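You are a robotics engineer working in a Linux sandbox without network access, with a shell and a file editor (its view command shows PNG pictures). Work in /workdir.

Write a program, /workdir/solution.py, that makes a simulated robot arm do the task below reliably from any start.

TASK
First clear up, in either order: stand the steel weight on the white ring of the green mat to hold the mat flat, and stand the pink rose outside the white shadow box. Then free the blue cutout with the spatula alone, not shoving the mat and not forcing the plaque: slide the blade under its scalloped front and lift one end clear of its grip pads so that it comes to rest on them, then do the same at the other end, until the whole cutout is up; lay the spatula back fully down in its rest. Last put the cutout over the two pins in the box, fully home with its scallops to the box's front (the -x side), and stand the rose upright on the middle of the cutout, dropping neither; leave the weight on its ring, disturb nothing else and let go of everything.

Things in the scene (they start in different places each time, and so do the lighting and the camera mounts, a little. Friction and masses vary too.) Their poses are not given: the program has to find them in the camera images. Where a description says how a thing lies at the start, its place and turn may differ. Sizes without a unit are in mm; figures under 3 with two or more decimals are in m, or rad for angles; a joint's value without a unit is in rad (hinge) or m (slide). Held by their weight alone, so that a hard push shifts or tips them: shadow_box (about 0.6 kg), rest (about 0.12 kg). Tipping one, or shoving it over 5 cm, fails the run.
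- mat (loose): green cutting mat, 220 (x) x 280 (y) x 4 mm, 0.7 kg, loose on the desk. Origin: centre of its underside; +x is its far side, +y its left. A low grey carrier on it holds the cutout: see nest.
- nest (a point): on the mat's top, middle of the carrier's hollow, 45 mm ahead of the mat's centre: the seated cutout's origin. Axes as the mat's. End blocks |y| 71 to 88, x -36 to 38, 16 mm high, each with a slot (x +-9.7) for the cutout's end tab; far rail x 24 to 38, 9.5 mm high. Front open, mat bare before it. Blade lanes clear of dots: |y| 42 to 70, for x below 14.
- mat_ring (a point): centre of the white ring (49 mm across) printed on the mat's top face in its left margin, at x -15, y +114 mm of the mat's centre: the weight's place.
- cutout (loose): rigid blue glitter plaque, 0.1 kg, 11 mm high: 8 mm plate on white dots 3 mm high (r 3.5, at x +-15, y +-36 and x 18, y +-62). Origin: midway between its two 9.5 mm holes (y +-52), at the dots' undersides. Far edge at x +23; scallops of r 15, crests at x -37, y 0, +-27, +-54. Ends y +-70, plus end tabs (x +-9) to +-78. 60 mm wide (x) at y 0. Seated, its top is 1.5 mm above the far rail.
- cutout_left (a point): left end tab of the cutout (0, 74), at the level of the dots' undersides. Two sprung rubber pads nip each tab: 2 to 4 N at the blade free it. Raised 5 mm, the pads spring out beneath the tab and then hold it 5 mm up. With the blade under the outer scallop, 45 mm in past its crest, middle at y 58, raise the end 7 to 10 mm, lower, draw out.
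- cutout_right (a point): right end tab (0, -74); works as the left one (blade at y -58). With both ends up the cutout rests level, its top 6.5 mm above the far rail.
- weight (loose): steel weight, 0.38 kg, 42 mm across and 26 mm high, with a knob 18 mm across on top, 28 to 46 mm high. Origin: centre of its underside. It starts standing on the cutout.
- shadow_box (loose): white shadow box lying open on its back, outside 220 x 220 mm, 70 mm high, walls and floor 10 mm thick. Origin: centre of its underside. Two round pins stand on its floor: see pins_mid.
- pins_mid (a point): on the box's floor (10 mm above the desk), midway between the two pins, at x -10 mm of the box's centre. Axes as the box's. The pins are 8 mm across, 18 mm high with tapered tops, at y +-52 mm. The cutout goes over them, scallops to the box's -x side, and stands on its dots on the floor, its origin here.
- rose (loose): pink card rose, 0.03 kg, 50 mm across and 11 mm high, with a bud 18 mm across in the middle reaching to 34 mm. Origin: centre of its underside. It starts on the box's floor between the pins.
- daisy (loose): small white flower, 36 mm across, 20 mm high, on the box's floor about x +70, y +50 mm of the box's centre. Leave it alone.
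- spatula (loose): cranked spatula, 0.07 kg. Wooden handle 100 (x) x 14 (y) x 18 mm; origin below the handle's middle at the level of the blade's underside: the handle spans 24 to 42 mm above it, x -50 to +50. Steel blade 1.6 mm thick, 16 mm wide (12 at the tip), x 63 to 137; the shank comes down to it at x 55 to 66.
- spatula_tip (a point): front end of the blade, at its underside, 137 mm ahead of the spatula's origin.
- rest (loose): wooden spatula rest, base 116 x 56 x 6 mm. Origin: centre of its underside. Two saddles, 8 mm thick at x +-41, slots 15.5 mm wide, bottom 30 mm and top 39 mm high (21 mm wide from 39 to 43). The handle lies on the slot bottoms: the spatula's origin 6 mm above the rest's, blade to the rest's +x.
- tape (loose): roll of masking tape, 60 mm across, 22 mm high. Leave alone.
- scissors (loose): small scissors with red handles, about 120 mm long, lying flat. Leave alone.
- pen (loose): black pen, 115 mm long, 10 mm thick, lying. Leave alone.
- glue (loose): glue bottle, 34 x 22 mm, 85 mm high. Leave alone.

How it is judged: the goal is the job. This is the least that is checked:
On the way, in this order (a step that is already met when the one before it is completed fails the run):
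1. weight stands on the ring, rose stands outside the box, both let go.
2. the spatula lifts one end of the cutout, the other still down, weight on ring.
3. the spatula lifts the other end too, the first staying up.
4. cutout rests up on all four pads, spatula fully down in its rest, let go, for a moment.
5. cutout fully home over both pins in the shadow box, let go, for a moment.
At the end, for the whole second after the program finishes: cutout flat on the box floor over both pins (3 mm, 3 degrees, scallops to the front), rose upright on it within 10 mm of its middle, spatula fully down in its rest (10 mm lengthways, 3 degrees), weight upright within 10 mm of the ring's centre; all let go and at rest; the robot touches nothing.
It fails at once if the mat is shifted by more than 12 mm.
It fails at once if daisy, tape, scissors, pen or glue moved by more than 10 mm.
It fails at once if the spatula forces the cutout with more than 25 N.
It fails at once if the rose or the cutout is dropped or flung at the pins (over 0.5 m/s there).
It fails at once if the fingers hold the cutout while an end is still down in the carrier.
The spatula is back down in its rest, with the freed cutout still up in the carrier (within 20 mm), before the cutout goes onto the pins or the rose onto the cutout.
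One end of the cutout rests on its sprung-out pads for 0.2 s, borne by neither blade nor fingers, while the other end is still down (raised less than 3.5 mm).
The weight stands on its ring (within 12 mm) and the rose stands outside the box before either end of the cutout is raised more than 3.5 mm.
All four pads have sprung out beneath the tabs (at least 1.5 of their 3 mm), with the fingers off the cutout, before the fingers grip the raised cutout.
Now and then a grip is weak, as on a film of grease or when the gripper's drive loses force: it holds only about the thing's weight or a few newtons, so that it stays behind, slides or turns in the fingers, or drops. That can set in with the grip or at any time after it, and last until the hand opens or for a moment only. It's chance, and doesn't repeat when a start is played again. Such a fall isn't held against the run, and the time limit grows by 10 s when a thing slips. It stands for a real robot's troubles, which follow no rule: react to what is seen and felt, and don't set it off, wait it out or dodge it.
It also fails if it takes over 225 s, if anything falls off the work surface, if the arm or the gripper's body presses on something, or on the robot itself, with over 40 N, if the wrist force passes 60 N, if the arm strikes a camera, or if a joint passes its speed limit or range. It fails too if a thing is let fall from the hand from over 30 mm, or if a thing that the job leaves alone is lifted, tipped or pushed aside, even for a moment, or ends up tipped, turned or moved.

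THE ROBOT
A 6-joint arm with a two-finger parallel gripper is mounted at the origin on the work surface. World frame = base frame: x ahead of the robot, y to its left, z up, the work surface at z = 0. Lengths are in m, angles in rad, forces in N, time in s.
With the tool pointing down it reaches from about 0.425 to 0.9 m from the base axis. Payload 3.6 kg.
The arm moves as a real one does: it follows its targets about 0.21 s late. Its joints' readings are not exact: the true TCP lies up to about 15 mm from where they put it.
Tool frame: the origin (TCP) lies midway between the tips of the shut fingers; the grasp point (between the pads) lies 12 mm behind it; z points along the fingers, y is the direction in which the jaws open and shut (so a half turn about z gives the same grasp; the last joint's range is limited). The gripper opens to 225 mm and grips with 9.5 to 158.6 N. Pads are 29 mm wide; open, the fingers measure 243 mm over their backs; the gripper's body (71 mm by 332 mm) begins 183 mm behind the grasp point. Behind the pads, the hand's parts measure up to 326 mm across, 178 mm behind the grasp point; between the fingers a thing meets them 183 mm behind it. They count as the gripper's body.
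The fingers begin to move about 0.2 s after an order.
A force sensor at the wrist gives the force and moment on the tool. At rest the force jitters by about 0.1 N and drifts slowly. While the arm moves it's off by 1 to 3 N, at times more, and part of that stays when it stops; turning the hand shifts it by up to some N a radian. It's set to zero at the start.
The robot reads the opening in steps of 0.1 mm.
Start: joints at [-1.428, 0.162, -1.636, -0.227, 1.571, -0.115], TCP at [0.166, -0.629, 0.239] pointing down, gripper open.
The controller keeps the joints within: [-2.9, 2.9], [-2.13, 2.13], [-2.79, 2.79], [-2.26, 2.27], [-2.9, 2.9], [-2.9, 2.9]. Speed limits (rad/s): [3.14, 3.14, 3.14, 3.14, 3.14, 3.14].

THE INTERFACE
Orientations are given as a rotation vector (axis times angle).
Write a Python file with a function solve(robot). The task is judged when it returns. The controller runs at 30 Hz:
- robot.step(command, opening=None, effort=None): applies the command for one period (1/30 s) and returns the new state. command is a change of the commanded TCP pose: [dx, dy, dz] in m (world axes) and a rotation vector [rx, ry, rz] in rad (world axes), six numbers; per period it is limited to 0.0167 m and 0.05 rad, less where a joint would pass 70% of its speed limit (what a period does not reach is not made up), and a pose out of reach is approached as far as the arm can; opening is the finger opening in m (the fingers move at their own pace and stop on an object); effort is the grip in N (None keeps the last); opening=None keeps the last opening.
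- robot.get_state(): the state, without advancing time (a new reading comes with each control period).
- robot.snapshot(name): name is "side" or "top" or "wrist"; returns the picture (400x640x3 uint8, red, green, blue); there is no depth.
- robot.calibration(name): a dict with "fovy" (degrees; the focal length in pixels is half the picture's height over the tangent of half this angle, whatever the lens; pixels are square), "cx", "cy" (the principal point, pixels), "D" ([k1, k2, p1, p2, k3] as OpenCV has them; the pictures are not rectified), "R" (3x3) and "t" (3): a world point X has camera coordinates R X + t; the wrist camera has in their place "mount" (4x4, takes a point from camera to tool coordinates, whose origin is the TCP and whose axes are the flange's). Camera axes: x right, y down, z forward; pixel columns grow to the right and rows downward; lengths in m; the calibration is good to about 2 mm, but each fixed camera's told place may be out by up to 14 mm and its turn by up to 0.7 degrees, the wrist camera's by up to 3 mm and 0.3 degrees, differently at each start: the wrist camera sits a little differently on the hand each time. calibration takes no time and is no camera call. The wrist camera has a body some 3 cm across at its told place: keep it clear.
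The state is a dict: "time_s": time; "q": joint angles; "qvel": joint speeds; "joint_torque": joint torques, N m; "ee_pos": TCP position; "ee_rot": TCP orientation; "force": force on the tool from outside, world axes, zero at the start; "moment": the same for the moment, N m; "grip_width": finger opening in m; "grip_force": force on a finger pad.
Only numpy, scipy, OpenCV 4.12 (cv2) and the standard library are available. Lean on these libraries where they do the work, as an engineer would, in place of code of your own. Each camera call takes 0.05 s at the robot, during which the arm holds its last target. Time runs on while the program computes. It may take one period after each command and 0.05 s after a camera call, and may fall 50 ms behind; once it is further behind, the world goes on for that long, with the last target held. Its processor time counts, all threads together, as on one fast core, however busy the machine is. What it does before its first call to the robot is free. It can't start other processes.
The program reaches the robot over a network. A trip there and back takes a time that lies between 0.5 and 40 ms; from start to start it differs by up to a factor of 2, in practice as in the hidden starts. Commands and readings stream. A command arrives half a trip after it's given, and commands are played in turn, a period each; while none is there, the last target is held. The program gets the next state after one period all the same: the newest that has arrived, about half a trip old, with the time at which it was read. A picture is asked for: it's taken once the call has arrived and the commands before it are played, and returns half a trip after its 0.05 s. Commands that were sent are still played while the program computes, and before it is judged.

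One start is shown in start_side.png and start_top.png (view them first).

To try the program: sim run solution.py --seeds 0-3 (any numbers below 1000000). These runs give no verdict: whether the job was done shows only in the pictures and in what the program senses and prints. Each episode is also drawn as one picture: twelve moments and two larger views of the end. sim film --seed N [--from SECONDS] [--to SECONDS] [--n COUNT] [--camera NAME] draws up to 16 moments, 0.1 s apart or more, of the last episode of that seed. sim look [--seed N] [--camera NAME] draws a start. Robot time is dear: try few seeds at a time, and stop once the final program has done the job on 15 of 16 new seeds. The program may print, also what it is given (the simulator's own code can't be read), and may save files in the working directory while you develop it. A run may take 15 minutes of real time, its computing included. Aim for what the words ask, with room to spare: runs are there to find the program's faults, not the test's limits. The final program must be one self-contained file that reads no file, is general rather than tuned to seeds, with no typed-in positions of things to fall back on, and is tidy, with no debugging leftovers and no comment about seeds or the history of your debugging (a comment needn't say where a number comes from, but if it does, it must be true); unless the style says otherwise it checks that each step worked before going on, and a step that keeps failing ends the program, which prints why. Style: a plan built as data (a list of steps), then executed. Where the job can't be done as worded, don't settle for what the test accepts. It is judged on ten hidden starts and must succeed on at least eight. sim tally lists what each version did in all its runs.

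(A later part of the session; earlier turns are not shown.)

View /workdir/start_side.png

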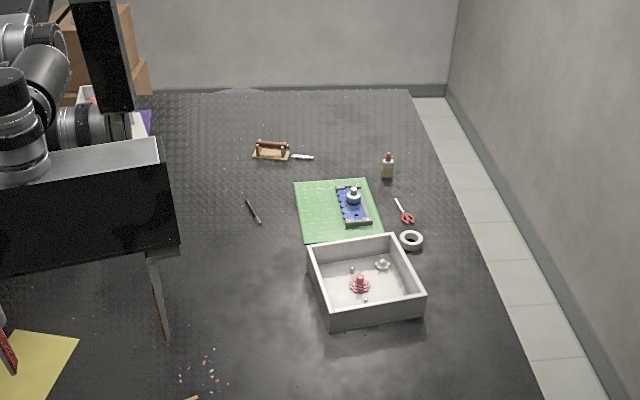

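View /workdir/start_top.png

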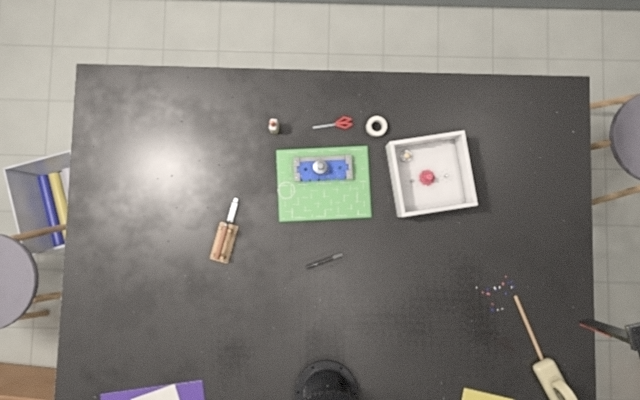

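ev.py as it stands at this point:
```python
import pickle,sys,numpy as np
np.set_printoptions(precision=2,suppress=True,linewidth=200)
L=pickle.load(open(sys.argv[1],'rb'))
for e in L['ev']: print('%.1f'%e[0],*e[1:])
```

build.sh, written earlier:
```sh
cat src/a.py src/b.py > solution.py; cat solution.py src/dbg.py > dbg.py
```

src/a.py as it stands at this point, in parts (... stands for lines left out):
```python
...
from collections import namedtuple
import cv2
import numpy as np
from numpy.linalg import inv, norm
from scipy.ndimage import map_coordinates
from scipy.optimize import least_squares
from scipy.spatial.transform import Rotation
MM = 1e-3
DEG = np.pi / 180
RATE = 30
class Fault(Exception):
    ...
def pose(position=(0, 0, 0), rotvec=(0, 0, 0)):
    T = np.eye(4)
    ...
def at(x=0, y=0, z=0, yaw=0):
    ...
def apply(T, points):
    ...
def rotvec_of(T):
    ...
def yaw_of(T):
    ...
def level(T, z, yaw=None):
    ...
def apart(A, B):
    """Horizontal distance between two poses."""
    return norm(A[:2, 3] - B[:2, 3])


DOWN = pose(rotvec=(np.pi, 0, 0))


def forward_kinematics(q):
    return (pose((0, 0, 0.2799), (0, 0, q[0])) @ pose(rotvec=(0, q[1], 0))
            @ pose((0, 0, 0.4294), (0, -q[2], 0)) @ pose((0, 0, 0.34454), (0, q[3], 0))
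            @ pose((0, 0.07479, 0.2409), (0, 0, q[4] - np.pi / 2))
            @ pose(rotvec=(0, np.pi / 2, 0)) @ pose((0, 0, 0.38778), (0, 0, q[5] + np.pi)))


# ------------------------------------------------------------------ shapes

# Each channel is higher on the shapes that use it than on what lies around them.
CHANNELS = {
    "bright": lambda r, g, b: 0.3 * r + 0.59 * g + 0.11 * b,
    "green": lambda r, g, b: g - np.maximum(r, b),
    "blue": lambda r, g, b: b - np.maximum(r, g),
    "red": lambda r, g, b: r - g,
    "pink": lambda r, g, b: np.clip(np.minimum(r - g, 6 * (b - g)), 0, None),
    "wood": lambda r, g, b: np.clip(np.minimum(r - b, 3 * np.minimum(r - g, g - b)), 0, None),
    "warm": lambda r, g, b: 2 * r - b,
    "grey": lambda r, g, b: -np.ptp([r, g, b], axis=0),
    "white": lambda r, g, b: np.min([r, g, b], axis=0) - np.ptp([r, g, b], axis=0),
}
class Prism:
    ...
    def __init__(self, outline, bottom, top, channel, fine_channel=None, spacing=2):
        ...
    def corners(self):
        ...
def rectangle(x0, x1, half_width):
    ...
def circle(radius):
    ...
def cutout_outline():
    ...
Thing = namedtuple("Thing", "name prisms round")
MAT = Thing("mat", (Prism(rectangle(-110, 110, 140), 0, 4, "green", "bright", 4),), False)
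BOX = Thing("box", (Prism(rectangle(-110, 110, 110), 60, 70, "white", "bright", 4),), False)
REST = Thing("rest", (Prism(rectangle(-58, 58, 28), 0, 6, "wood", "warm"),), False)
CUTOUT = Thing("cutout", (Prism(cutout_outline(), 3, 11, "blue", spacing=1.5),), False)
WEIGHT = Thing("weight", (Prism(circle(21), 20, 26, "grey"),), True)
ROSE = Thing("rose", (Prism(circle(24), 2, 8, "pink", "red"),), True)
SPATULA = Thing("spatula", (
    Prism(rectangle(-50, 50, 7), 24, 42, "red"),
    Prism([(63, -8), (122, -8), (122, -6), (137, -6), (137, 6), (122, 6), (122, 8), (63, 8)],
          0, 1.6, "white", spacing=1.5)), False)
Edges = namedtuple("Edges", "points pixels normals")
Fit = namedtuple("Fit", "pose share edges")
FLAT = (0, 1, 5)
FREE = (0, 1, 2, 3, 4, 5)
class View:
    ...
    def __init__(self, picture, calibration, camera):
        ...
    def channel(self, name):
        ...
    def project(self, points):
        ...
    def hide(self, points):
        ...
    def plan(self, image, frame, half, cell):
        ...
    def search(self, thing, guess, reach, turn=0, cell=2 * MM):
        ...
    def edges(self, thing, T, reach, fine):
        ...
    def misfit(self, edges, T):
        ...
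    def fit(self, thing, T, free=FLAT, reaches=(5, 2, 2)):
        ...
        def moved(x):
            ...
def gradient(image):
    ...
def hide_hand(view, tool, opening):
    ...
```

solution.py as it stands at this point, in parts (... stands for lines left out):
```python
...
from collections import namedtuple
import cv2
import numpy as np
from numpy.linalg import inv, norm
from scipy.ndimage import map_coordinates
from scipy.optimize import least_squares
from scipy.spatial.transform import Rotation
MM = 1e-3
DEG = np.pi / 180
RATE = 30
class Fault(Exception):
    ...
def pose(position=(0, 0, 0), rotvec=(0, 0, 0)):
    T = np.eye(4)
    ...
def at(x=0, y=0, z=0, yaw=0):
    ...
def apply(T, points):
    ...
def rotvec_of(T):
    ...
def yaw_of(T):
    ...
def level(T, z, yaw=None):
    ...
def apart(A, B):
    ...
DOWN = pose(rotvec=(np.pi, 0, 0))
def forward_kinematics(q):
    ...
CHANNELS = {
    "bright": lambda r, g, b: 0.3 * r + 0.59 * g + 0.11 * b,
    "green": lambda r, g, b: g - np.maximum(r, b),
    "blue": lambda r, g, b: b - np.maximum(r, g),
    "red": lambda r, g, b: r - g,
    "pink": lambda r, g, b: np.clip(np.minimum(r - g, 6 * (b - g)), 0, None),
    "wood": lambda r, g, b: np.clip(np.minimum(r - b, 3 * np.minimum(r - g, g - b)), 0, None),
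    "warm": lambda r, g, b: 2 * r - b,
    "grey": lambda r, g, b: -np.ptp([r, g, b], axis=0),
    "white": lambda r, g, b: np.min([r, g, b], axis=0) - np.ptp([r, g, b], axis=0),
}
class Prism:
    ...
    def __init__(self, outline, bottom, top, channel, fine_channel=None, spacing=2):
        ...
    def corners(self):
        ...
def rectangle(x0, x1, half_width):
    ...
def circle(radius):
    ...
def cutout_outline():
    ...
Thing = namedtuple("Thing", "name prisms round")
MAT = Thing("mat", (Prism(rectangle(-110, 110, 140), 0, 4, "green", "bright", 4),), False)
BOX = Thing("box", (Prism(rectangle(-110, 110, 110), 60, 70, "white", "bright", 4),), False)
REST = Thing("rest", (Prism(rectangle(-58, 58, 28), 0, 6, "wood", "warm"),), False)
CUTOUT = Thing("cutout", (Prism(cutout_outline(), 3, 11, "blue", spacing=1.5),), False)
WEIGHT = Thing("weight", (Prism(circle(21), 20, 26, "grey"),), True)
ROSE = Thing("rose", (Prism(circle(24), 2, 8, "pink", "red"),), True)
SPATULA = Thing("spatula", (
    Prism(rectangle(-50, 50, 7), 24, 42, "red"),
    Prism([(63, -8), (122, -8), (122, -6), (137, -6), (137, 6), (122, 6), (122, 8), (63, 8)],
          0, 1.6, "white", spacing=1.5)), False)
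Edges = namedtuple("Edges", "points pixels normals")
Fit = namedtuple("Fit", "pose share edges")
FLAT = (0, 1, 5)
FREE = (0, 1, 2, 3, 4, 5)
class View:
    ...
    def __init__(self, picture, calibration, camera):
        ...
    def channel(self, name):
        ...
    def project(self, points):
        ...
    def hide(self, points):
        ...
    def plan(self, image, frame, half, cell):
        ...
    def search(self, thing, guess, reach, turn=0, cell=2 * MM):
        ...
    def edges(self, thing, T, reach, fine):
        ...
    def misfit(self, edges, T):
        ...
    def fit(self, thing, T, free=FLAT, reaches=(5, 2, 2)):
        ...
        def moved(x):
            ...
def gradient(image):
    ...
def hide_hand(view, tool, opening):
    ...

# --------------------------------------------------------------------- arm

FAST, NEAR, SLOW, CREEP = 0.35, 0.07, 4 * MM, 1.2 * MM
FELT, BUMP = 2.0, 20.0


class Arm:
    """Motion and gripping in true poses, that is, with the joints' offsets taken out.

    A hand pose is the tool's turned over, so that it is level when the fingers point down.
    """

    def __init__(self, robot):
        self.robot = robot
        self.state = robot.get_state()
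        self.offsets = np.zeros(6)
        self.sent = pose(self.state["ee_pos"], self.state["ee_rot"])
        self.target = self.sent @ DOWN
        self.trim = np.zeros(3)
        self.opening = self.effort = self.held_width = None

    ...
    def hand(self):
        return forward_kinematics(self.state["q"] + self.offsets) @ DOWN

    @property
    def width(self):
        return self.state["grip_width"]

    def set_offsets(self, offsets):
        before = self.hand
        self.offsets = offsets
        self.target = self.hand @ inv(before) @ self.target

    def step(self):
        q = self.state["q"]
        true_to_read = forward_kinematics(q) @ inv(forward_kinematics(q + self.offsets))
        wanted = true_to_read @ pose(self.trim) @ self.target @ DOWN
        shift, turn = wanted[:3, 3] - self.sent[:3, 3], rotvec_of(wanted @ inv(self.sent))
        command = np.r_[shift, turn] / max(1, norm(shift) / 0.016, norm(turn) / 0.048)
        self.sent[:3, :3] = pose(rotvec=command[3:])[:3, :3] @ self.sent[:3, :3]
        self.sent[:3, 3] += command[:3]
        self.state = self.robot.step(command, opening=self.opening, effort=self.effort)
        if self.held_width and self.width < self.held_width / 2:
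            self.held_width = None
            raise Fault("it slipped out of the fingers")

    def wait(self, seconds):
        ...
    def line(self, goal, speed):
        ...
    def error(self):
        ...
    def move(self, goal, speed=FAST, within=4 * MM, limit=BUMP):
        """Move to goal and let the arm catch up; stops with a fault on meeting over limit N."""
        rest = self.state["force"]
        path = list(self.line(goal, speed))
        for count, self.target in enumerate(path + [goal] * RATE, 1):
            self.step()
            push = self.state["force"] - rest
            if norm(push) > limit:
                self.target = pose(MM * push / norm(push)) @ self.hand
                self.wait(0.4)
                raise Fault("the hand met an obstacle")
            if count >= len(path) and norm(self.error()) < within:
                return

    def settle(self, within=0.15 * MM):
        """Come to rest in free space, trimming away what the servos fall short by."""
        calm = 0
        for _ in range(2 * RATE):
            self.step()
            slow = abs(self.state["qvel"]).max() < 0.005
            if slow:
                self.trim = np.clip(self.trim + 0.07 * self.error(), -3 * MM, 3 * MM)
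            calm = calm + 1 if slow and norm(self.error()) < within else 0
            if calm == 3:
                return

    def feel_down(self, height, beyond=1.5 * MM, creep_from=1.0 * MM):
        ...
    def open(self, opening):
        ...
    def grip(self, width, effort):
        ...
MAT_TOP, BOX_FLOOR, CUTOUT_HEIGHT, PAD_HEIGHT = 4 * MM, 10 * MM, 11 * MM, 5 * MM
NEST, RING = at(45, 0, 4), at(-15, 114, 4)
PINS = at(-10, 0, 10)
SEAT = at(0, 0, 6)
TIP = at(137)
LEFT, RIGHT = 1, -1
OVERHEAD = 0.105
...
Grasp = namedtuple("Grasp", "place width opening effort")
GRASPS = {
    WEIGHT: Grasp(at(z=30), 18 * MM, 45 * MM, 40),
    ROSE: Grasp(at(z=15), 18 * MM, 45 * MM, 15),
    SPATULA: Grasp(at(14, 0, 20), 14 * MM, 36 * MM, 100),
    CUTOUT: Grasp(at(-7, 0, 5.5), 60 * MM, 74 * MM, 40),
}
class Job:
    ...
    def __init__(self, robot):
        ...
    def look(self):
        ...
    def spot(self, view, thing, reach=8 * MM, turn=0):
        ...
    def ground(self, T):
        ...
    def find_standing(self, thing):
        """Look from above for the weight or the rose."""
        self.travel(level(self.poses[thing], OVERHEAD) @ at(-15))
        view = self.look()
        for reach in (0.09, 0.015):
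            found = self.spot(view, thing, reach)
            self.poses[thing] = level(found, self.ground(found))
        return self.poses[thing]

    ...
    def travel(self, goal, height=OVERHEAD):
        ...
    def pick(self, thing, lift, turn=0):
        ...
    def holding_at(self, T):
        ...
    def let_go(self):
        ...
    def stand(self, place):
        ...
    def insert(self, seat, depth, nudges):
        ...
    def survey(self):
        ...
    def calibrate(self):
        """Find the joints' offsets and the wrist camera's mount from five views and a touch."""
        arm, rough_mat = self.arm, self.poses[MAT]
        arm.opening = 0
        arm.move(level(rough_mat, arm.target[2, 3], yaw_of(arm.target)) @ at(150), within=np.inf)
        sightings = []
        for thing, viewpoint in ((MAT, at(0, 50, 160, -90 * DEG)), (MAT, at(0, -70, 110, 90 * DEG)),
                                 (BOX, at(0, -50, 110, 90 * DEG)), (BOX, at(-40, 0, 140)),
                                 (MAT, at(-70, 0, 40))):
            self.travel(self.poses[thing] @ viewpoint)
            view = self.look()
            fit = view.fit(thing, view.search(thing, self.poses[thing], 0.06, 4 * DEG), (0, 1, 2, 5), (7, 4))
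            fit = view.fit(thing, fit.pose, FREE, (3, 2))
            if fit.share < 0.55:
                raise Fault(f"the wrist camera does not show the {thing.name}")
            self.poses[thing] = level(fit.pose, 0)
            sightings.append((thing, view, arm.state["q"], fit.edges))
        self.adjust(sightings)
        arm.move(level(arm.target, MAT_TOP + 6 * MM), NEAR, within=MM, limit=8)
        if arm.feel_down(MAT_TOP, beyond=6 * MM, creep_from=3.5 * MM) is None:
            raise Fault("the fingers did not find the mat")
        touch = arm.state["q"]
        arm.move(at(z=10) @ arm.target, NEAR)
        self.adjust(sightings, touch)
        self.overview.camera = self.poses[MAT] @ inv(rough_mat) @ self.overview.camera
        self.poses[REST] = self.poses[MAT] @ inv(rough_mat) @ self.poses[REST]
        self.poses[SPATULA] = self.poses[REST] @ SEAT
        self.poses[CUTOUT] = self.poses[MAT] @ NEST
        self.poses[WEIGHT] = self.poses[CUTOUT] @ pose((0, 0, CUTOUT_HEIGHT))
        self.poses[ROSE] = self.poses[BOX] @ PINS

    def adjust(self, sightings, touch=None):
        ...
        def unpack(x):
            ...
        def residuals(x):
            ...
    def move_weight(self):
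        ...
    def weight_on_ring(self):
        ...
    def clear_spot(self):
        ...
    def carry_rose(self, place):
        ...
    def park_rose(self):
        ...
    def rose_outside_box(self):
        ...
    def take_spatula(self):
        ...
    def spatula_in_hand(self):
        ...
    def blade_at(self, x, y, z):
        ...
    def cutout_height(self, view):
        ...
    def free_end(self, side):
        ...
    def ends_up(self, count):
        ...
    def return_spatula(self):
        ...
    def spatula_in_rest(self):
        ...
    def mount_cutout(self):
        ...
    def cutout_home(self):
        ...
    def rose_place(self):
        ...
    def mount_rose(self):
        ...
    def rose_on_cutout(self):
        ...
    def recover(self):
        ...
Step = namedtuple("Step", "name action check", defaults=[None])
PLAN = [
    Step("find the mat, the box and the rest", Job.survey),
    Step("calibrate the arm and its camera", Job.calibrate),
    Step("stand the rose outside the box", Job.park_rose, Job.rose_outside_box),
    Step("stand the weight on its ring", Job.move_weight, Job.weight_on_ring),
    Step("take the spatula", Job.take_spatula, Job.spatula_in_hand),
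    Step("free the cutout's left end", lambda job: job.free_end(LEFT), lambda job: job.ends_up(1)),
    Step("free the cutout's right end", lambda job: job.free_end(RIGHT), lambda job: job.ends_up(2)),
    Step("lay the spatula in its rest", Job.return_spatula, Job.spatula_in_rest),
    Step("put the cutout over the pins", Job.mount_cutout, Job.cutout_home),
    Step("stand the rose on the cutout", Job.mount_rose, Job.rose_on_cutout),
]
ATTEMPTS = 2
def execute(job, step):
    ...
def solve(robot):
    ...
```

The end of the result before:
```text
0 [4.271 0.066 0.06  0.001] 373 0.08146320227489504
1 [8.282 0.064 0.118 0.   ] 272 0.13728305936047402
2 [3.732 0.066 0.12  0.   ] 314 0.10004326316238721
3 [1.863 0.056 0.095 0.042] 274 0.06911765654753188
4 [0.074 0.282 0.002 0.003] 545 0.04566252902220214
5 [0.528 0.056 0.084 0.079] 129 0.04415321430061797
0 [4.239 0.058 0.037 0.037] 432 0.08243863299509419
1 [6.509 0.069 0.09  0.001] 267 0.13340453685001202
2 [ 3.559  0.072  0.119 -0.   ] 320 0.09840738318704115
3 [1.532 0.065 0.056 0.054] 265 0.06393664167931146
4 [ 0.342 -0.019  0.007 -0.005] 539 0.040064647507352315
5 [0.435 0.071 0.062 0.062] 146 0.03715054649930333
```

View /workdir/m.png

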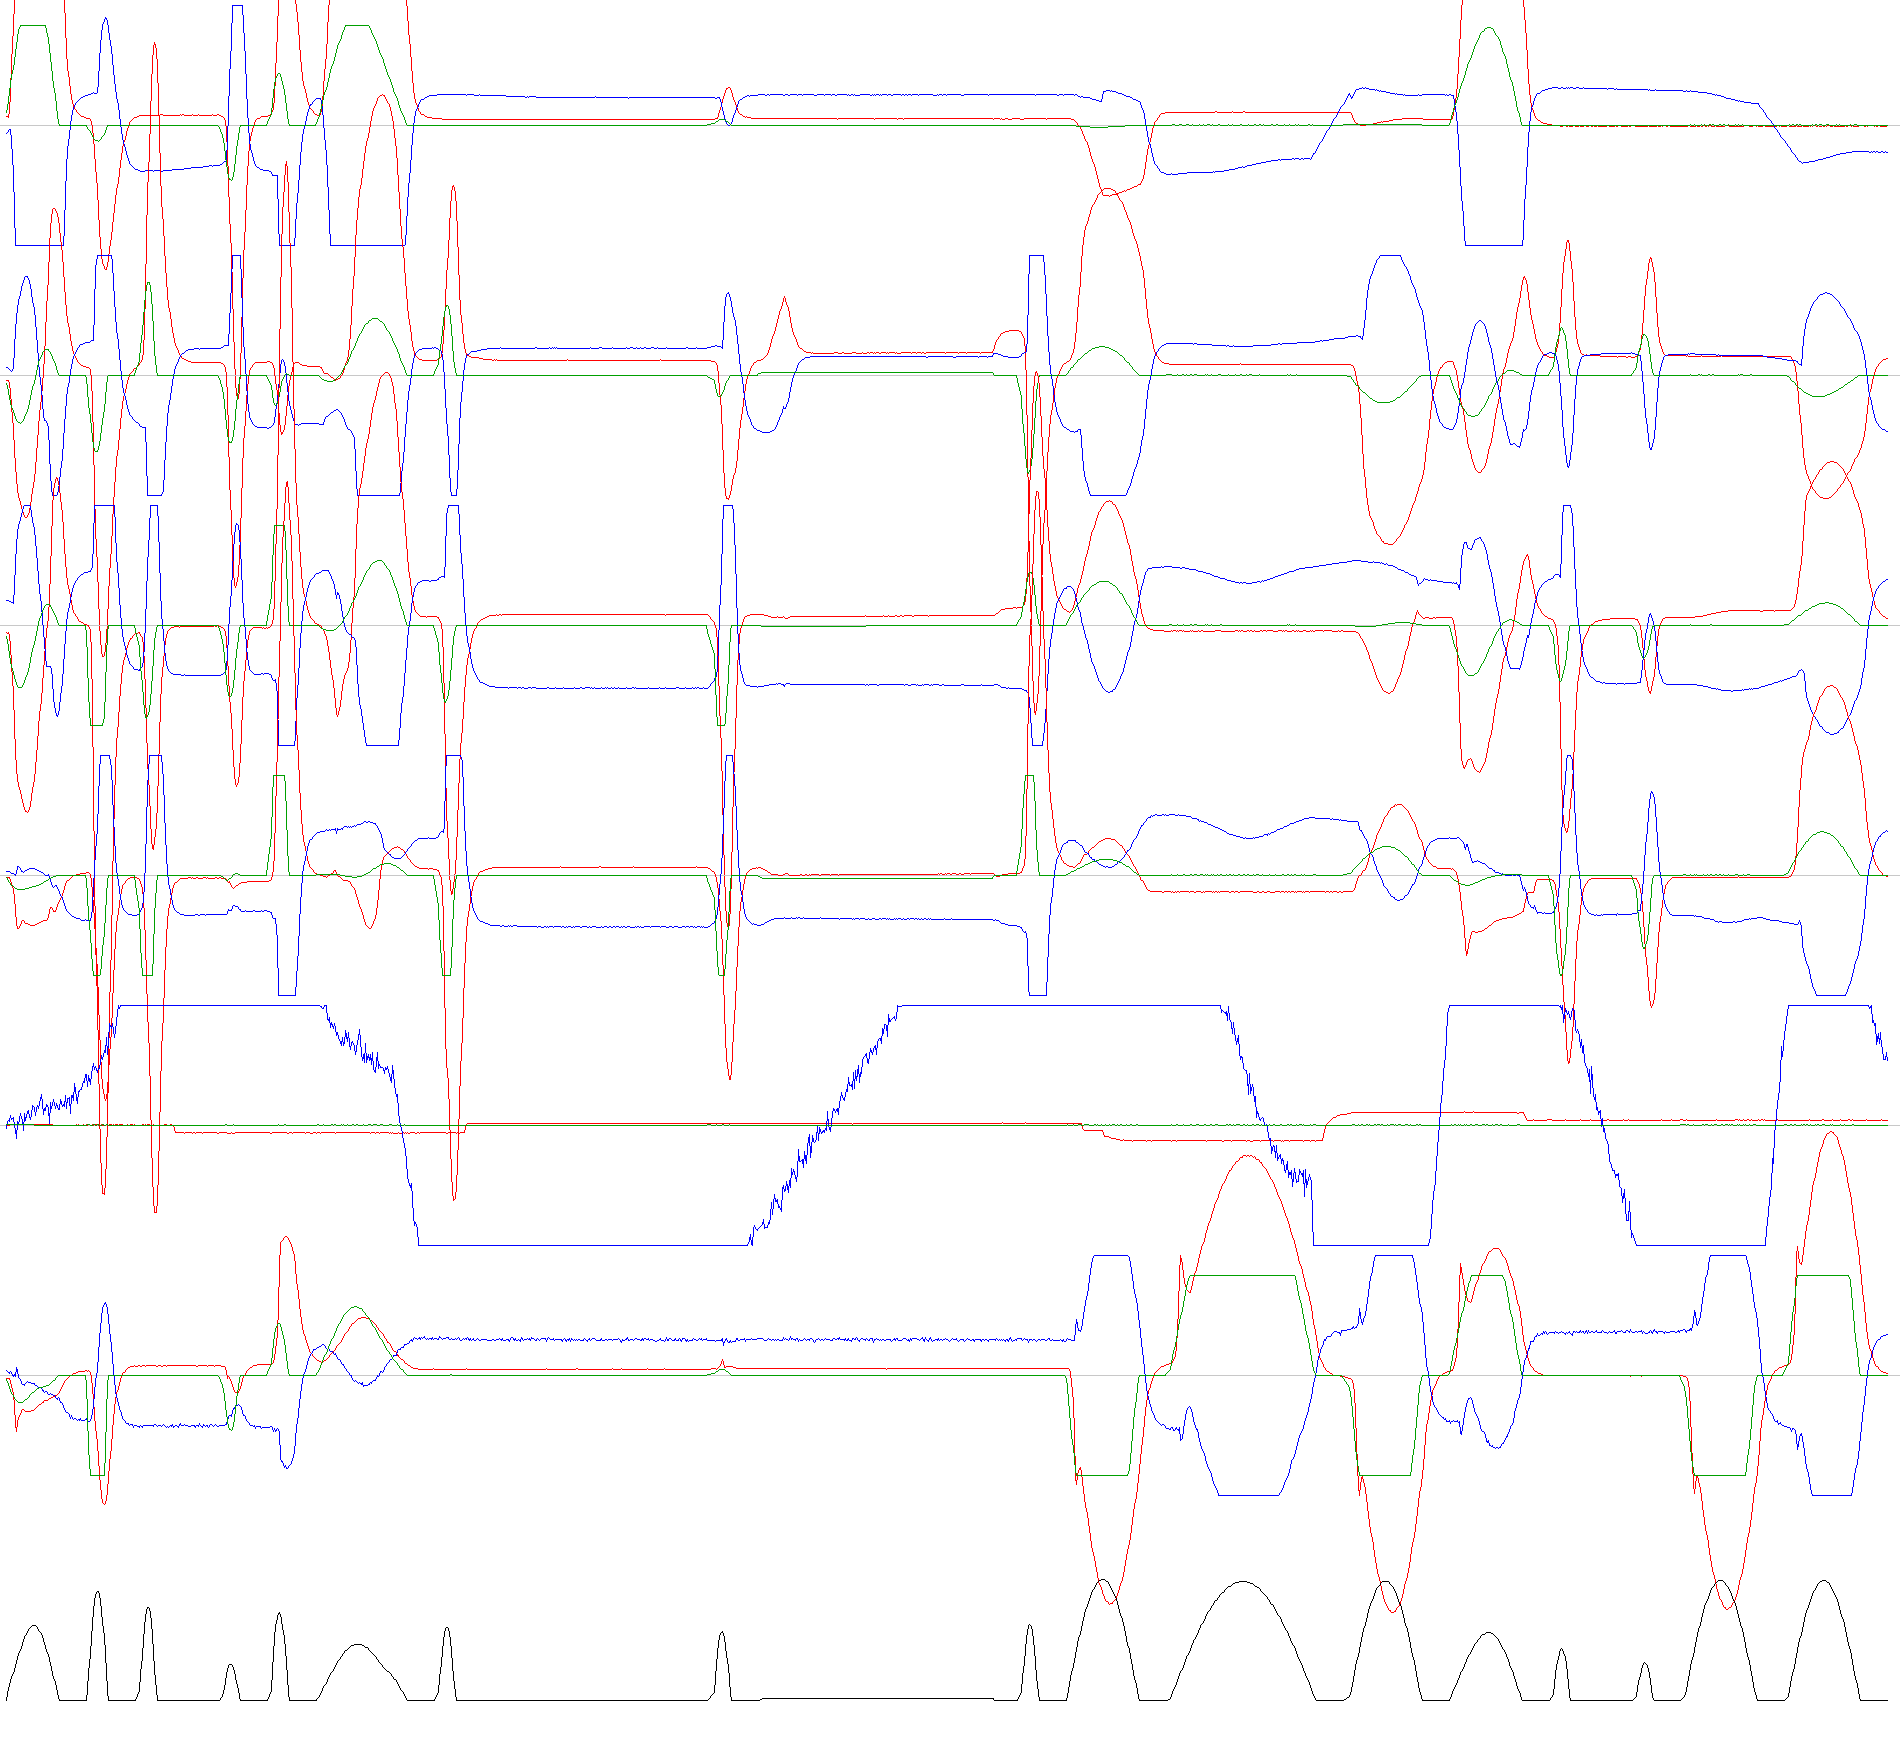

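```bash
cd /workdir; python3 - <<'E'
s=open('src/a.py').read()
a=s.index('def forward_kinematics');b=s.index('# ------------------------------------------------------------------ shapes')
s=s[:a].rstrip()+'''
SHOULDER, UPPER_ARM, FOREARM, WRIST, SIDESTEP, TOOL = 0.2799, 0.4294, 0.34454, 0.2409, 0.07479, 0.38778


def forward_kinematics(q):
    return (pose((0, 0, SHOULDER), (0, 0, q[0])) @ pose(rotvec=(0, q[1], 0))
            @ pose((0, 0, UPPER_ARM), (0, -q[2], 0)) @ pose((0, 0, FOREARM), (0, q[3], 0))
            @ pose((0, SIDESTEP, WRIST), (0, 0, q[4] - np.pi / 2))
            @ pose(rotvec=(0, np.pi / 2, 0)) @ pose((0, 0, TOOL), (0, 0, q[5] + np.pi)))


def inverse_kinematics(tool):
    x, y, z = apply(tool, (0, 0, -TOOL))
    reach = np.sqrt(x * x + y * y - SIDESTEP ** 2)
    base = np.arctan2(y, x) - np.arctan2(SIDESTEP, reach)
    wrist = at(yaw=-base) @ tool @ at(yaw=np.pi) @ pose(rotvec=(0, -np.pi / 2, 0))
    pitch, swing, roll = Rotation.from_matrix(wrist[:3, :3]).as_euler("YZX")
    out, up = reach - WRIST * np.sin(pitch), z - SHOULDER - WRIST * np.cos(pitch)
    cosine = (out ** 2 + up ** 2 - UPPER_ARM ** 2 - FOREARM ** 2) / (2 * UPPER_ARM * FOREARM)
    if abs(cosine) > 0.93:
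        raise Fault("it is out of the arm's reach")
    elbow = np.arccos(cosine)
    lean = np.arctan2(out, up) - np.arctan2(FOREARM * np.sin(elbow), UPPER_ARM + FOREARM * cosine)
    return np.array([base, lean, -elbow, pitch - lean - elbow, swing + np.pi / 2, roll])


'''+s[b:]
open('src/a.py','w').write(s)
E
cat src/a.py - > p2.py <<'E'
import pickle
def solve(robot):
    s=robot.get_state();sent=[pose(s['ee_pos'],s['ee_rot'])];log=[]
    sent[0]=level(sent[0],sent[0][2,3])@DOWN
    def go(q):
        T=forward_kinematics(q);s=robot.step(np.r_[(T-sent[0])[:3,3],rotvec_of(T@inv(sent[0]))],opening=.03);sent[0]=T;log.append((q,s))
    q0=inverse_kinematics(sent[0]);q1=inverse_kinematics(at(550,0,130,-.5)@DOWN)+[0,0,0,0,.02,0];d=np.sign(q1-q0)
    for i in range(1,61): go(q0+(q1-q0)*(.5-.5*np.cos(np.pi*i/60)))
    for i in range(45): go(q1)
    for i in range(30): go(q1-d*.004*np.exp(-4.5*i/30))
    for i in range(45): go(q1+d*.002)
    for i in range(55): go(q1)
    for v in (.012,.06):
        for i in range(30): go(q1+d*v*i/30)
        for i in range(30): go(q1+d*v*(1-i/30))
    for i in range(30): go(q1)
    pickle.dump(log,open('d/p2.pk','wb'))
E
sim run p2.py --seeds 3; cat > j5.py <<'E'
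exec(open('j2.py').read().split('img=')[0])
log=pickle.load(open('d/p2.pk','rb'));qc=np.array([l[0] for l in log]);S=[l[1] for l in log]
t,q,v,tau=(np.array([s[k] for s in S]) for k in('time_s','q','qvel','joint_torque'));tt=np.arange(0,t[-1],.002)
print((q-qc)[[104,-1]]*1000,(forward_kinematics(q[104])-forward_kinematics(qc[104]))[:3,3]*1000)
img=np.full((1500,1600,3),255,np.uint8)
for j in range(6):
    def mod(p):
        u=np.interp(tt-p[2],t,qc[:,j])-qc[0,j];k=np.exp(-.002/abs(p[3]));u=lfilter([1-k],[1,-k],u)
        e=(np.interp(t,tt,u)+qc[0,j]-q[:,j])*1000+p[4]
        return p[0]*(np.diff(e)+p[1]*(e[1:]+e[:-1])/2*np.diff(t))
    m=(abs(np.diff(q[:,j]))<4e-5)&(t[1:]>3.3)&(t[1:]<9.8)
    lo,hi=np.percentile(tau[100:295,j],[5,95]);m&=(abs((tau[1:,j]+tau[:-1,j])/2-(lo+hi)/2)<.46*(hi-lo))
    o=least_squares(lambda p:(mod(p)-np.diff(tau[:,j]))[m],[3,4.5,.08,.1,(q-qc)[104,j]*1000],loss='soft_l1',f_scale=.1,x_scale=[1,1,.01,.01,.1]);print(j,o.x,m.sum(),np.median(abs(o.fun)),lo,hi)
    for val,col in(((qc[:,j]-qc[104,j])*6000,(0,160,0)),((q[:,j]-q[104,j])*6000,(0,0,255)),((tau[:,j]-(lo+hi)/2)/(hi-lo)*160,(255,0,0))):
        cv2.polylines(img,[np.c_[(t-2.5)*150,125+250*j-np.clip(val,-120,120)].astype(np.int32)],False,col)
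cv2.imwrite('m.png',img)
E
python3 j5.py
```

View /workdir/m.png

```text
seed 3: ran (14.16 s)
  peaks (forces smoothed over 0.04 s; joint_speed as a share of its limit): {'wrist_N': 3.17, 'joint_speed': 0.25}
seed 3 drawn, picture: /workdir/pics/film_8_3.png
1 run
[[-139.884 -107.647  -64.682   45.676   -0.255 -139.897]
 [-139.852 -107.668  -64.7     45.686   -0.223 -139.884]] [-42.15  -66.282  11.215]
0 [   2.969    5.165    0.075    0.046 -140.074] 79 0.07473044606817852 -13.08083731088948 13.098809646690718
1 [   3.76     7.192    0.093    0.041 -107.897] 78 0.2799529698379781 -60.59896253053094 -6.296915615633859
2 [  1.865   7.35    0.078   0.06  -64.69 ] 97 0.06252577010868787 21.471977927249988 54.396607080158105
3 [ 2.338  0.632  0.061  0.384 48.252] 119 0.05876549506965778 -18.173694483268964 -5.081955982913837
4 [ 1.047  1.942  0.088  0.279 -0.134] 75 0.03699766493128373 -1.7853763515679133 1.8994795492265515
5 [   0.37     4.166    0.087    0.139 -140.   ] 99 0.03924309068169401 -1.8759472457517032 1.9077683097950633
```

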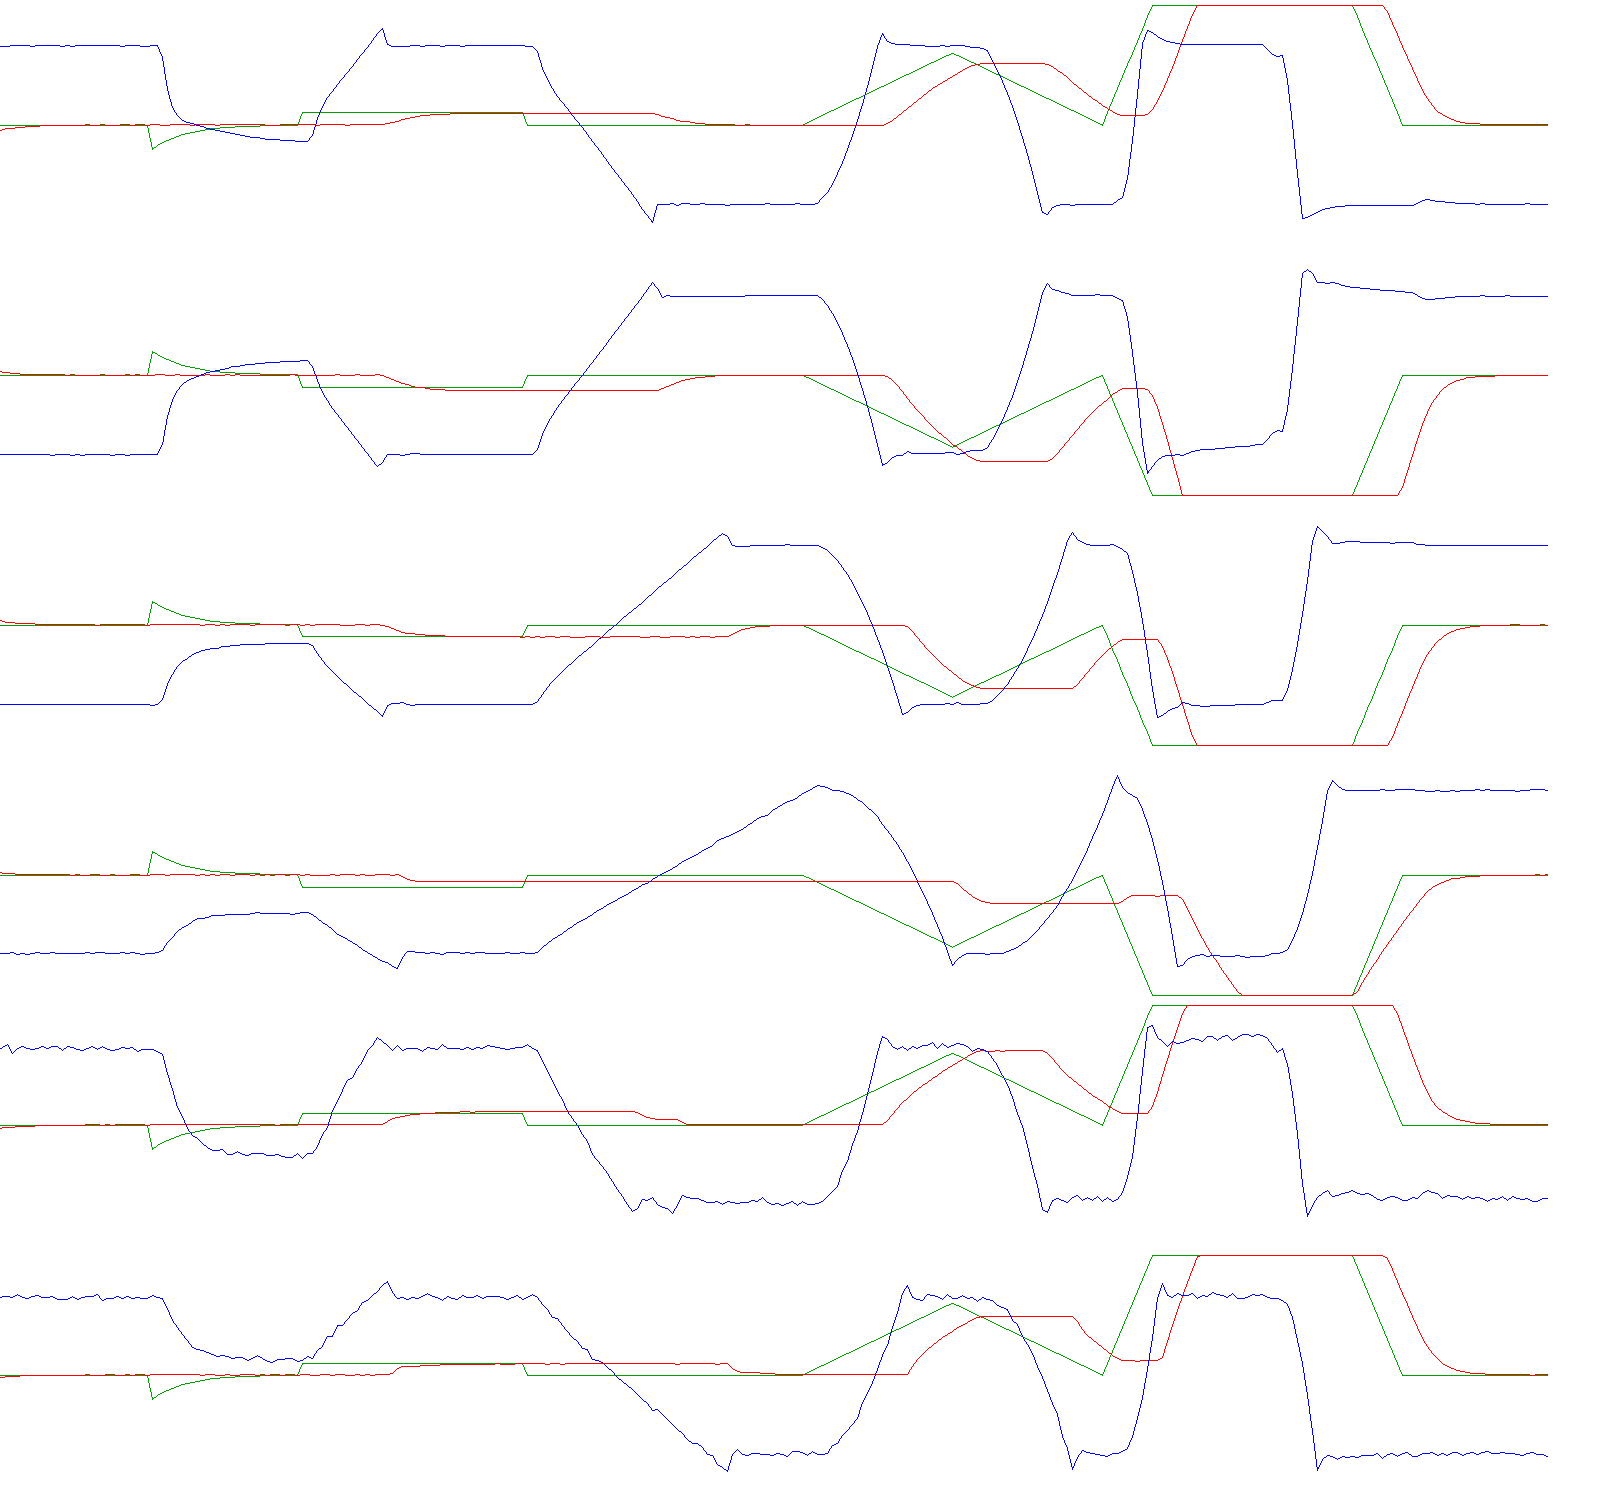

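```bash
cd /workdir; sed -i 's/^img=/off=(forward_kinematics(q[104])-forward_kinematics(qc[104]))[:3,3];qc=np.array([ik(pose(off)@forward_kinematics(x)) for x in qc])\nimg=/' j5.py; python3 j5.py; sed -i 's/p\[1\]\*(e/6*(e/' j5.py; python3 j5.py
```

```text
[[-139.884 -107.647  -64.682   45.676   -0.255 -139.897]
 [-139.852 -107.668  -64.7     45.686   -0.223 -139.884]] [-42.15  -66.282  11.215]
0 [ 2.798  5.921  0.077  0.04  -0.001] 79 0.06262781925021732 -13.08083731088948 13.098809646690718
1 [ 3.882  6.362  0.077  0.048 -0.016] 78 0.07129247857724175 -60.59896253053094 -6.296915615633859
2 [ 1.856  7.396  0.078  0.06  -0.107] 97 0.06237117086769395 21.471977927249988 54.396607080158105
3 [ 0.987  6.787  0.075  0.084 -0.146] 119 0.0382232578112951 -18.173694483268964 -5.081955982913837
4 [ 0.473  5.024  0.089  0.117 -0.02 ] 75 0.038854620653028166 -1.7853763515679133 1.8994795492265515
5 [0.245 7.193 0.09  0.087 0.143] 99 0.035187272229700445 -1.8759472457517032 1.9077683097950633
[[-139.884 -107.647  -64.682   45.676   -0.255 -139.897]
 [-139.852 -107.668  -64.7     45.686   -0.223 -139.884]] [-42.15  -66.282  11.215]
0 [2.773 3.629 0.077 0.039 0.002] 79 0.06010381594259662 -13.08083731088948 13.098809646690718
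1 [ 4.053  9.696  0.076  0.051 -0.001] 78 0.07818593177113976 -60.59896253053094 -6.296915615633859
2 [  2.211 -11.951   0.076   0.076  -0.08 ] 97 0.06230270962498996 21.471977927249988 54.396607080158105
3 [ 1.103 27.966  0.074  0.097 -0.142] 119 0.03645855558123501 -18.173694483268964 -5.081955982913837
4 [  0.408 -14.437   0.09    0.099  -0.004] 75 0.03748745860066516 -1.7853763515679133 1.8994795492265515
5 [ 0.288 -0.709  0.089  0.106  0.132] 99 0.033935023687105485 -1.8759472457517032 1.9077683097950633
```

```bash
cd /workdir; python3 - <<'E'
s=open('src/b.py').read()
def sub(a,b):
    global s
    assert s.count(a)==1,a
    s=s.replace(a,b)
def block(a,b,new):
    global s
    i=s.index(a);j=s.index(b,i);s=s[:i]+new+s[j:]
sub('class Arm:','''class Friction:
    """Takes up the joints' friction when they reverse.

    A reversing joint sticks until its servo's integrator has wound the torque across the
    friction band, which would throw the hand millimetres off its line. A short, fading lead
    on the joint's target does that winding at once.
    """

    INTEGRAL_GAIN = np.array([16.6, 24.5, 13.5, 6.7, 2.4, 1.75]) * 1e3
    FADE = 0.82
    UNLOADED = np.array([12.75, 24.7, 13.6, 5.95, 1.8, 1.83])

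    def __init__(self, joints):
        self.anchor = joints
        self.heading, self.still, self.since_lead, self.lead = np.zeros((4, 6))

    def compensate(self, joints, state):
        moving = abs(joints - self.anchor) > 1e-4
        heading = np.where(moving, np.sign(joints - self.anchor), self.heading)
        starting = moving & ((heading != self.heading) | (self.still > RATE / 2))
        elbow = 11.37 + 31.3 * np.sin(joints[1] - joints[2])
        gravity = np.array([0, -elbow - 66.8 * np.sin(joints[1]), elbow, -11.37, 0, 0])
        friction = self.UNLOADED + 0.064 * abs(gravity)
        # A lead given just now does not show in the torque reading yet.
        wound = np.where(self.since_lead < RATE / 3, self.heading * friction,
                         np.clip(state["joint_torque"] - gravity, -friction, friction))
        winding = starting * (heading * friction - wound) / self.INTEGRAL_GAIN
        self.lead = self.FADE * self.lead + (1 - self.FADE) * RATE * winding
        self.anchor, self.heading = np.where(moving, joints, self.anchor), heading
        self.still = np.where(moving, 0, self.still + 1)
        self.since_lead = np.where(starting, 0, self.since_lead + 1)
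        return joints + self.lead


class Arm:''')
sub('''        self.sent = pose(self.state["ee_pos"], self.state["ee_rot"])
        self.target = self.sent @ DOWN
        self.trim = np.zeros(3)
''','''        self.target = level(self.hand, self.hand[2, 3])
        self.sent = self.target @ DOWN
        self.friction = Friction(inverse_kinematics(self.sent))
''')
block('    def set_offsets','        shift, turn = wanted','''    def set_offsets(self, offsets):
        joints = inverse_kinematics(self.target @ DOWN) - self.offsets
        self.offsets = offsets
        self.target = forward_kinematics(joints + offsets) @ DOWN

    def synchronise(self):
        """Learn the controller's own target, which the arm reaches when left to rest."""
        self.wait(0.7)
        self.sent[:3, 3] = self.state["ee_pos"]

    def step(self):
        joints = inverse_kinematics(self.target @ DOWN) - self.offsets
        wanted = forward_kinematics(self.friction.compensate(joints, self.state))
''')
block('    def settle','    def open','''    def settle(self, within=0.2 * MM):
        calm = 0
        for _ in range(RATE):
            self.step()
            steady = abs(self.state["qvel"]).max() < 0.005 and norm(self.error()) < within
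            calm = calm + 1 if steady else 0
            if calm == 2:
                return

    def feel_down(self, height, beyond=1.5 * MM, creep_from=1.0 * MM):
        """Lower the hand to a touch expected at height; returns the touch's height, or None."""
        rest = self.wait(0.2)
        for z, speed in ((height + creep_from, SLOW), (height - beyond, CREEP)):
            goal = pose((0, 0, min(0, z - self.target[2, 3]))) @ self.target
            for self.target in self.line(goal, speed):
                self.step()
                if self.state["force"][2] - rest[2] > FELT:
                    touch = self.hand[2, 3]
                    self.target = pose((0, 0, touch - self.target[2, 3])) @ self.target
                    self.wait(0.3)
                    return touch
        return None

''')
sub("arm.move(level(rough_mat, arm.target[2, 3], yaw_of(arm.target)) @ at(150), within=np.inf)","self.travel(level(rough_mat, 0.2, 0) @ at(30, -170, 0, -90 * DEG))")
sub('''        self.adjust(sightings)
''','''        arm.synchronise()
        self.adjust(sightings)
''')
sub('''        arm.move(level(arm.target, MAT_TOP + 6 * MM), NEAR, within=MM, limit=8)
        if arm.feel_down(MAT_TOP, beyond=6 * MM, creep_from=3.5 * MM) is None:
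            raise Fault("the fingers did not find the mat")
        touch = arm.state["q"]
''','''        arm.move(level(arm.target, MAT_TOP + 7 * MM), NEAR, within=MM, limit=8)
        if arm.feel_down(MAT_TOP, beyond=6 * MM, creep_from=4 * MM) is None:
            raise Fault("the fingers did not find the mat")
        touch = inverse_kinematics(arm.target @ DOWN) - arm.offsets
''')
sub('''            found = self.spot(view, thing, reach)
            self.poses[thing] = level(found, self.ground(found))
''','''            self.poses[thing] = level(self.poses[thing], self.ground(self.poses[thing]))
            self.spot(view, thing, reach)
''')
sub('''            if norm(push) > limit:''','''            if norm(push) > limit and norm(self.state["force"]) > norm(rest):''')
open('src/b.py','w').write(s)
E
sh build.sh; sim run dbg.py --seeds 1 && python3 ev.py $(ls -t d/r_*|head -1)
```

```text
seed 1: ran (133.92 s, 0.68 s of it while the program computed)
  peaks (forces smoothed over 0.04 s; joint_speed as a share of its limit): {'wrist_N': 7.93, 'joint_speed': 0.44}
  printed:
      0.0 s  done: find the mat, the box and the rest
     21.1 s  done: calibrate the arm and its camera
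     36.0 s  done: stand the rose outside the box
     51.1 s  done: stand the weight on its ring
     58.8 s  done: take the spatula
     73.3 s  done: free the cutout's left end
     85.8 s  done: free the cutout's right end
     97.9 s  done: lay the spatula in its rest
    Could not put the cutout over the pins: the cutout does not go home.
    Could not put the cutout over the pins: the cutout is not to be seen where it should be.
    Giving up: failed 2 times to put the cutout over the pins.
    d/r_21866276.pkl
seed 1 drawn, picture: /workdir/pics/film_9_1.png
1 run
0.0 fit 0 mat [641.64 131.68   0.    14.29] d [ 2.02  1.19  0.    0.    0.   -0.71] 1.0
0.0 fit 0 box [392.75 426.37   0.    -0.78] d [-2.25  1.37  0.    0.    0.   -0.78] 0.98
0.0 fit 0 rest [ 421.6  -301.99    0.     -6.86] d [ 1.89 -1.72  0.    0.    0.    2.14] 1.0
4.8 fit 1 mat [643.96 113.24  -2.6   14.33] d [-0.3  -0.44 -2.6   0.    0.    0.04] 1.0
4.8 fit 1 mat [644.22 113.26  -7.43  14.33] d [ 0.25 -0.04 -4.83  0.3   0.49 -0.  ] 1.0
8.3 fit 2 mat [638.49 109.42  -2.43  14.3 ] d [-0.5  -0.3  -2.43  0.    0.   -0.04] 0.98
8.3 fit 2 mat [638.71 109.6   -6.09  14.3 ] d [ 0.26  0.12 -3.66  0.22  0.56  0.01] 1.0
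10.6 fit 3 box [392.77 401.21  -5.12  -1.02] d [ 0.37  0.84 -5.12  0.    0.   -0.23] 1.0
10.6 fit 3 box [392.15 400.66  -5.27  -1.05] d [-0.61 -0.56 -0.15 -0.7   1.03 -0.04] 1.0
12.9 fit 4 box [394.91 405.61  -5.4   -1.09] d [ 0.67 -1.   -5.4   0.    0.   -0.03] 1.0
12.9 fit 4 box [394.38 405.09  -5.53  -1.07] d [-0.52 -0.52 -0.12 -0.82  0.69  0.02] 1.0
15.8 fit 5 mat [639.14 114.68  -4.79  14.27] d [-0.33  0.82 -4.79  0.    0.   -0.04] 0.98
15.8 fit 5 mat [639.81 114.49  -7.31  14.33] d [ 0.6  -0.35 -2.52  0.4   0.84  0.06] 1.0
16.5 adjust [ 0.   -0.75 -0.15 -0.3  -0.12  0.13] [ 3.19 -1.2   1.21  0.08  0.02 -0.01]
20.5 touch 2.27 peak 6.7
21.1 adjust [ 0.   -0.49 -0.1  -0.31 -0.05  0.06] [ 3.07 -0.59 -0.84  0.1   0.04 -0.01]
24.1 fit 6 rose [387.81 404.04  10.    -1.11] d [ 0.62  1.65  0.    0.    0.   -0.  ] 1.0
24.1 fit 6 rose [387.68 403.82  10.    -1.11] d [ 1.88 -0.22  0.    0.    0.   -0.  ] 0.97
27.1 grip 0.017543999999999997 15.000269114971161 [0.81 2.27 0.61]
33.4 touch 1.22 peak 2.9
36.0 fit 7 rose [403.43 633.53   0.    -1.11] d [-0.23 -0.86  0.    0.    0.    0.  ] 1.0
36.0 fit 7 rose [403.41 633.58   0.    -1.11] d [-0.02  0.05  0.    0.    0.    0.  ] 1.0
38.8 fit 8 weight [695.5  101.99  15.    14.28] d [ 1.21  0.59  0.    0.    0.   -0.  ] 0.95
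38.8 fit 8 weight [695.45 101.94  15.    14.28] d [-0.06 -0.03  0.    0.    0.   -0.  ] 0.93
41.7 grip 0.017286 39.99175105784673 [0.59 2.62 0.44]
48.5 touch -0.3 peak 3.2
51.1 fit 9 weight [602.58 217.44   4.    14.28] d [-0.62  1.34  0.    0.    0.   -0.  ] 0.77
51.1 fit 9 weight [602.37 217.47   4.    14.28] d [-0.2   0.08  0.    0.    0.    0.  ] 0.82
54.3 fit 10 rest [ 424.41 -319.18    0.     -6.82] d [0.76 0.96 0.   0.   0.   0.06] 0.95
54.3 fit 10 spatula [ 426.99 -319.49    6.     -6.82] d [2.6 0.  0.  0.  0.  0. ] 0.75
57.3 grip 0.013545 99.99866366386414 [0.97 2.16 2.29]
61.9 fit 11 mat [645.59 111.15   0.    14.29] d [ 0.11 -0.22  0.    0.    0.    0.02] 0.96
61.9 fit 11 cutout [689.57 121.83   2.66  14.24] d [ 0.25 -0.52 -1.34  0.    0.   -0.05] 0.99
61.9 fit 11 spatula [495.14 133.68  12.85  14.13] d [-0.25  0.52  0.   -0.    0.   -0.16] 0.95
65.1 touch -0.49 peak 2.3
73.3 fit 12 mat [645.71 111.14   0.    14.29] d [ 0.12 -0.04  0.    0.    0.   -0.  ] 0.96
73.3 fit 12 cutout [689.42 121.94   4.65  14.04] d [ 0.02 -0.32  0.65  0.    0.   -0.25] 1.0
74.6 fit 13 mat [645.43 112.3    0.    14.3 ] d [ 0.01 -0.81  0.    0.    0.    0.01] 0.92
74.6 fit 13 cutout [688.45 123.44   7.2   13.98] d [-0.56  0.17  3.2   0.    0.   -0.32] 0.98
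74.6 fit 13 spatula [524.08  21.26  12.73  14.11] d [-0.09  0.6   0.   -0.    0.   -0.2 ] 0.93
77.7 touch -0.39 peak 2.1
85.8 fit 14 mat [645.42 112.38   0.    14.32] d [0.01 0.08 0.   0.   0.   0.03] 0.94
85.8 fit 14 cutout [688.51 123.38   8.85  14.32] d [-0.53 -0.    4.85  0.    0.   -0.01] 1.0
88.6 fit 15 rest [ 424.17 -318.43    0.     -6.78] d [-0.32  0.71  0.    0.    0.    0.04] 1.0
95.5 touch -0.01 peak 3.3
97.9 fit 16 rest [ 424.3  -318.25    0.     -6.8 ] d [ 0.1   0.2   0.    0.    0.   -0.01] 0.95
97.9 fit 16 spatula [ 424.17 -317.55    6.     -6.87] d [-0.21  0.68  0.    0.    0.   -0.07] 0.73
101.6 fit 17 cutout [689.58 121.7    9.    14.41] d [0.09 0.11 0.   0.   0.   0.09] 1.0
104.4 grip 0.058953 39.99973922967911 [ 0.16  4.04 -0.59]
108.8 fit 18 cutout [387.92 348.53  88.99  -1.18] d [-0.27 -0.73  0.   -0.   -0.   -0.06] 0.95
108.8 fit 18 box [399.03 404.41   0.    -1.1 ] d [-0.16  0.24  0.    0.    0.    0.01] 1.0
113.3 touch 11.66 peak 4.9
116.8 touch 12.13 peak 2.4
120.3 touch 11.82 peak 3.8
123.9 touch 11.75 peak 3.6
127.3 touch 12.04 peak 2.1
132.2 fit 19 cutout [700.11 134.69   9.    14.07] d [ 5.51  0.09  0.    0.    0.   -0.25] 0.39
```

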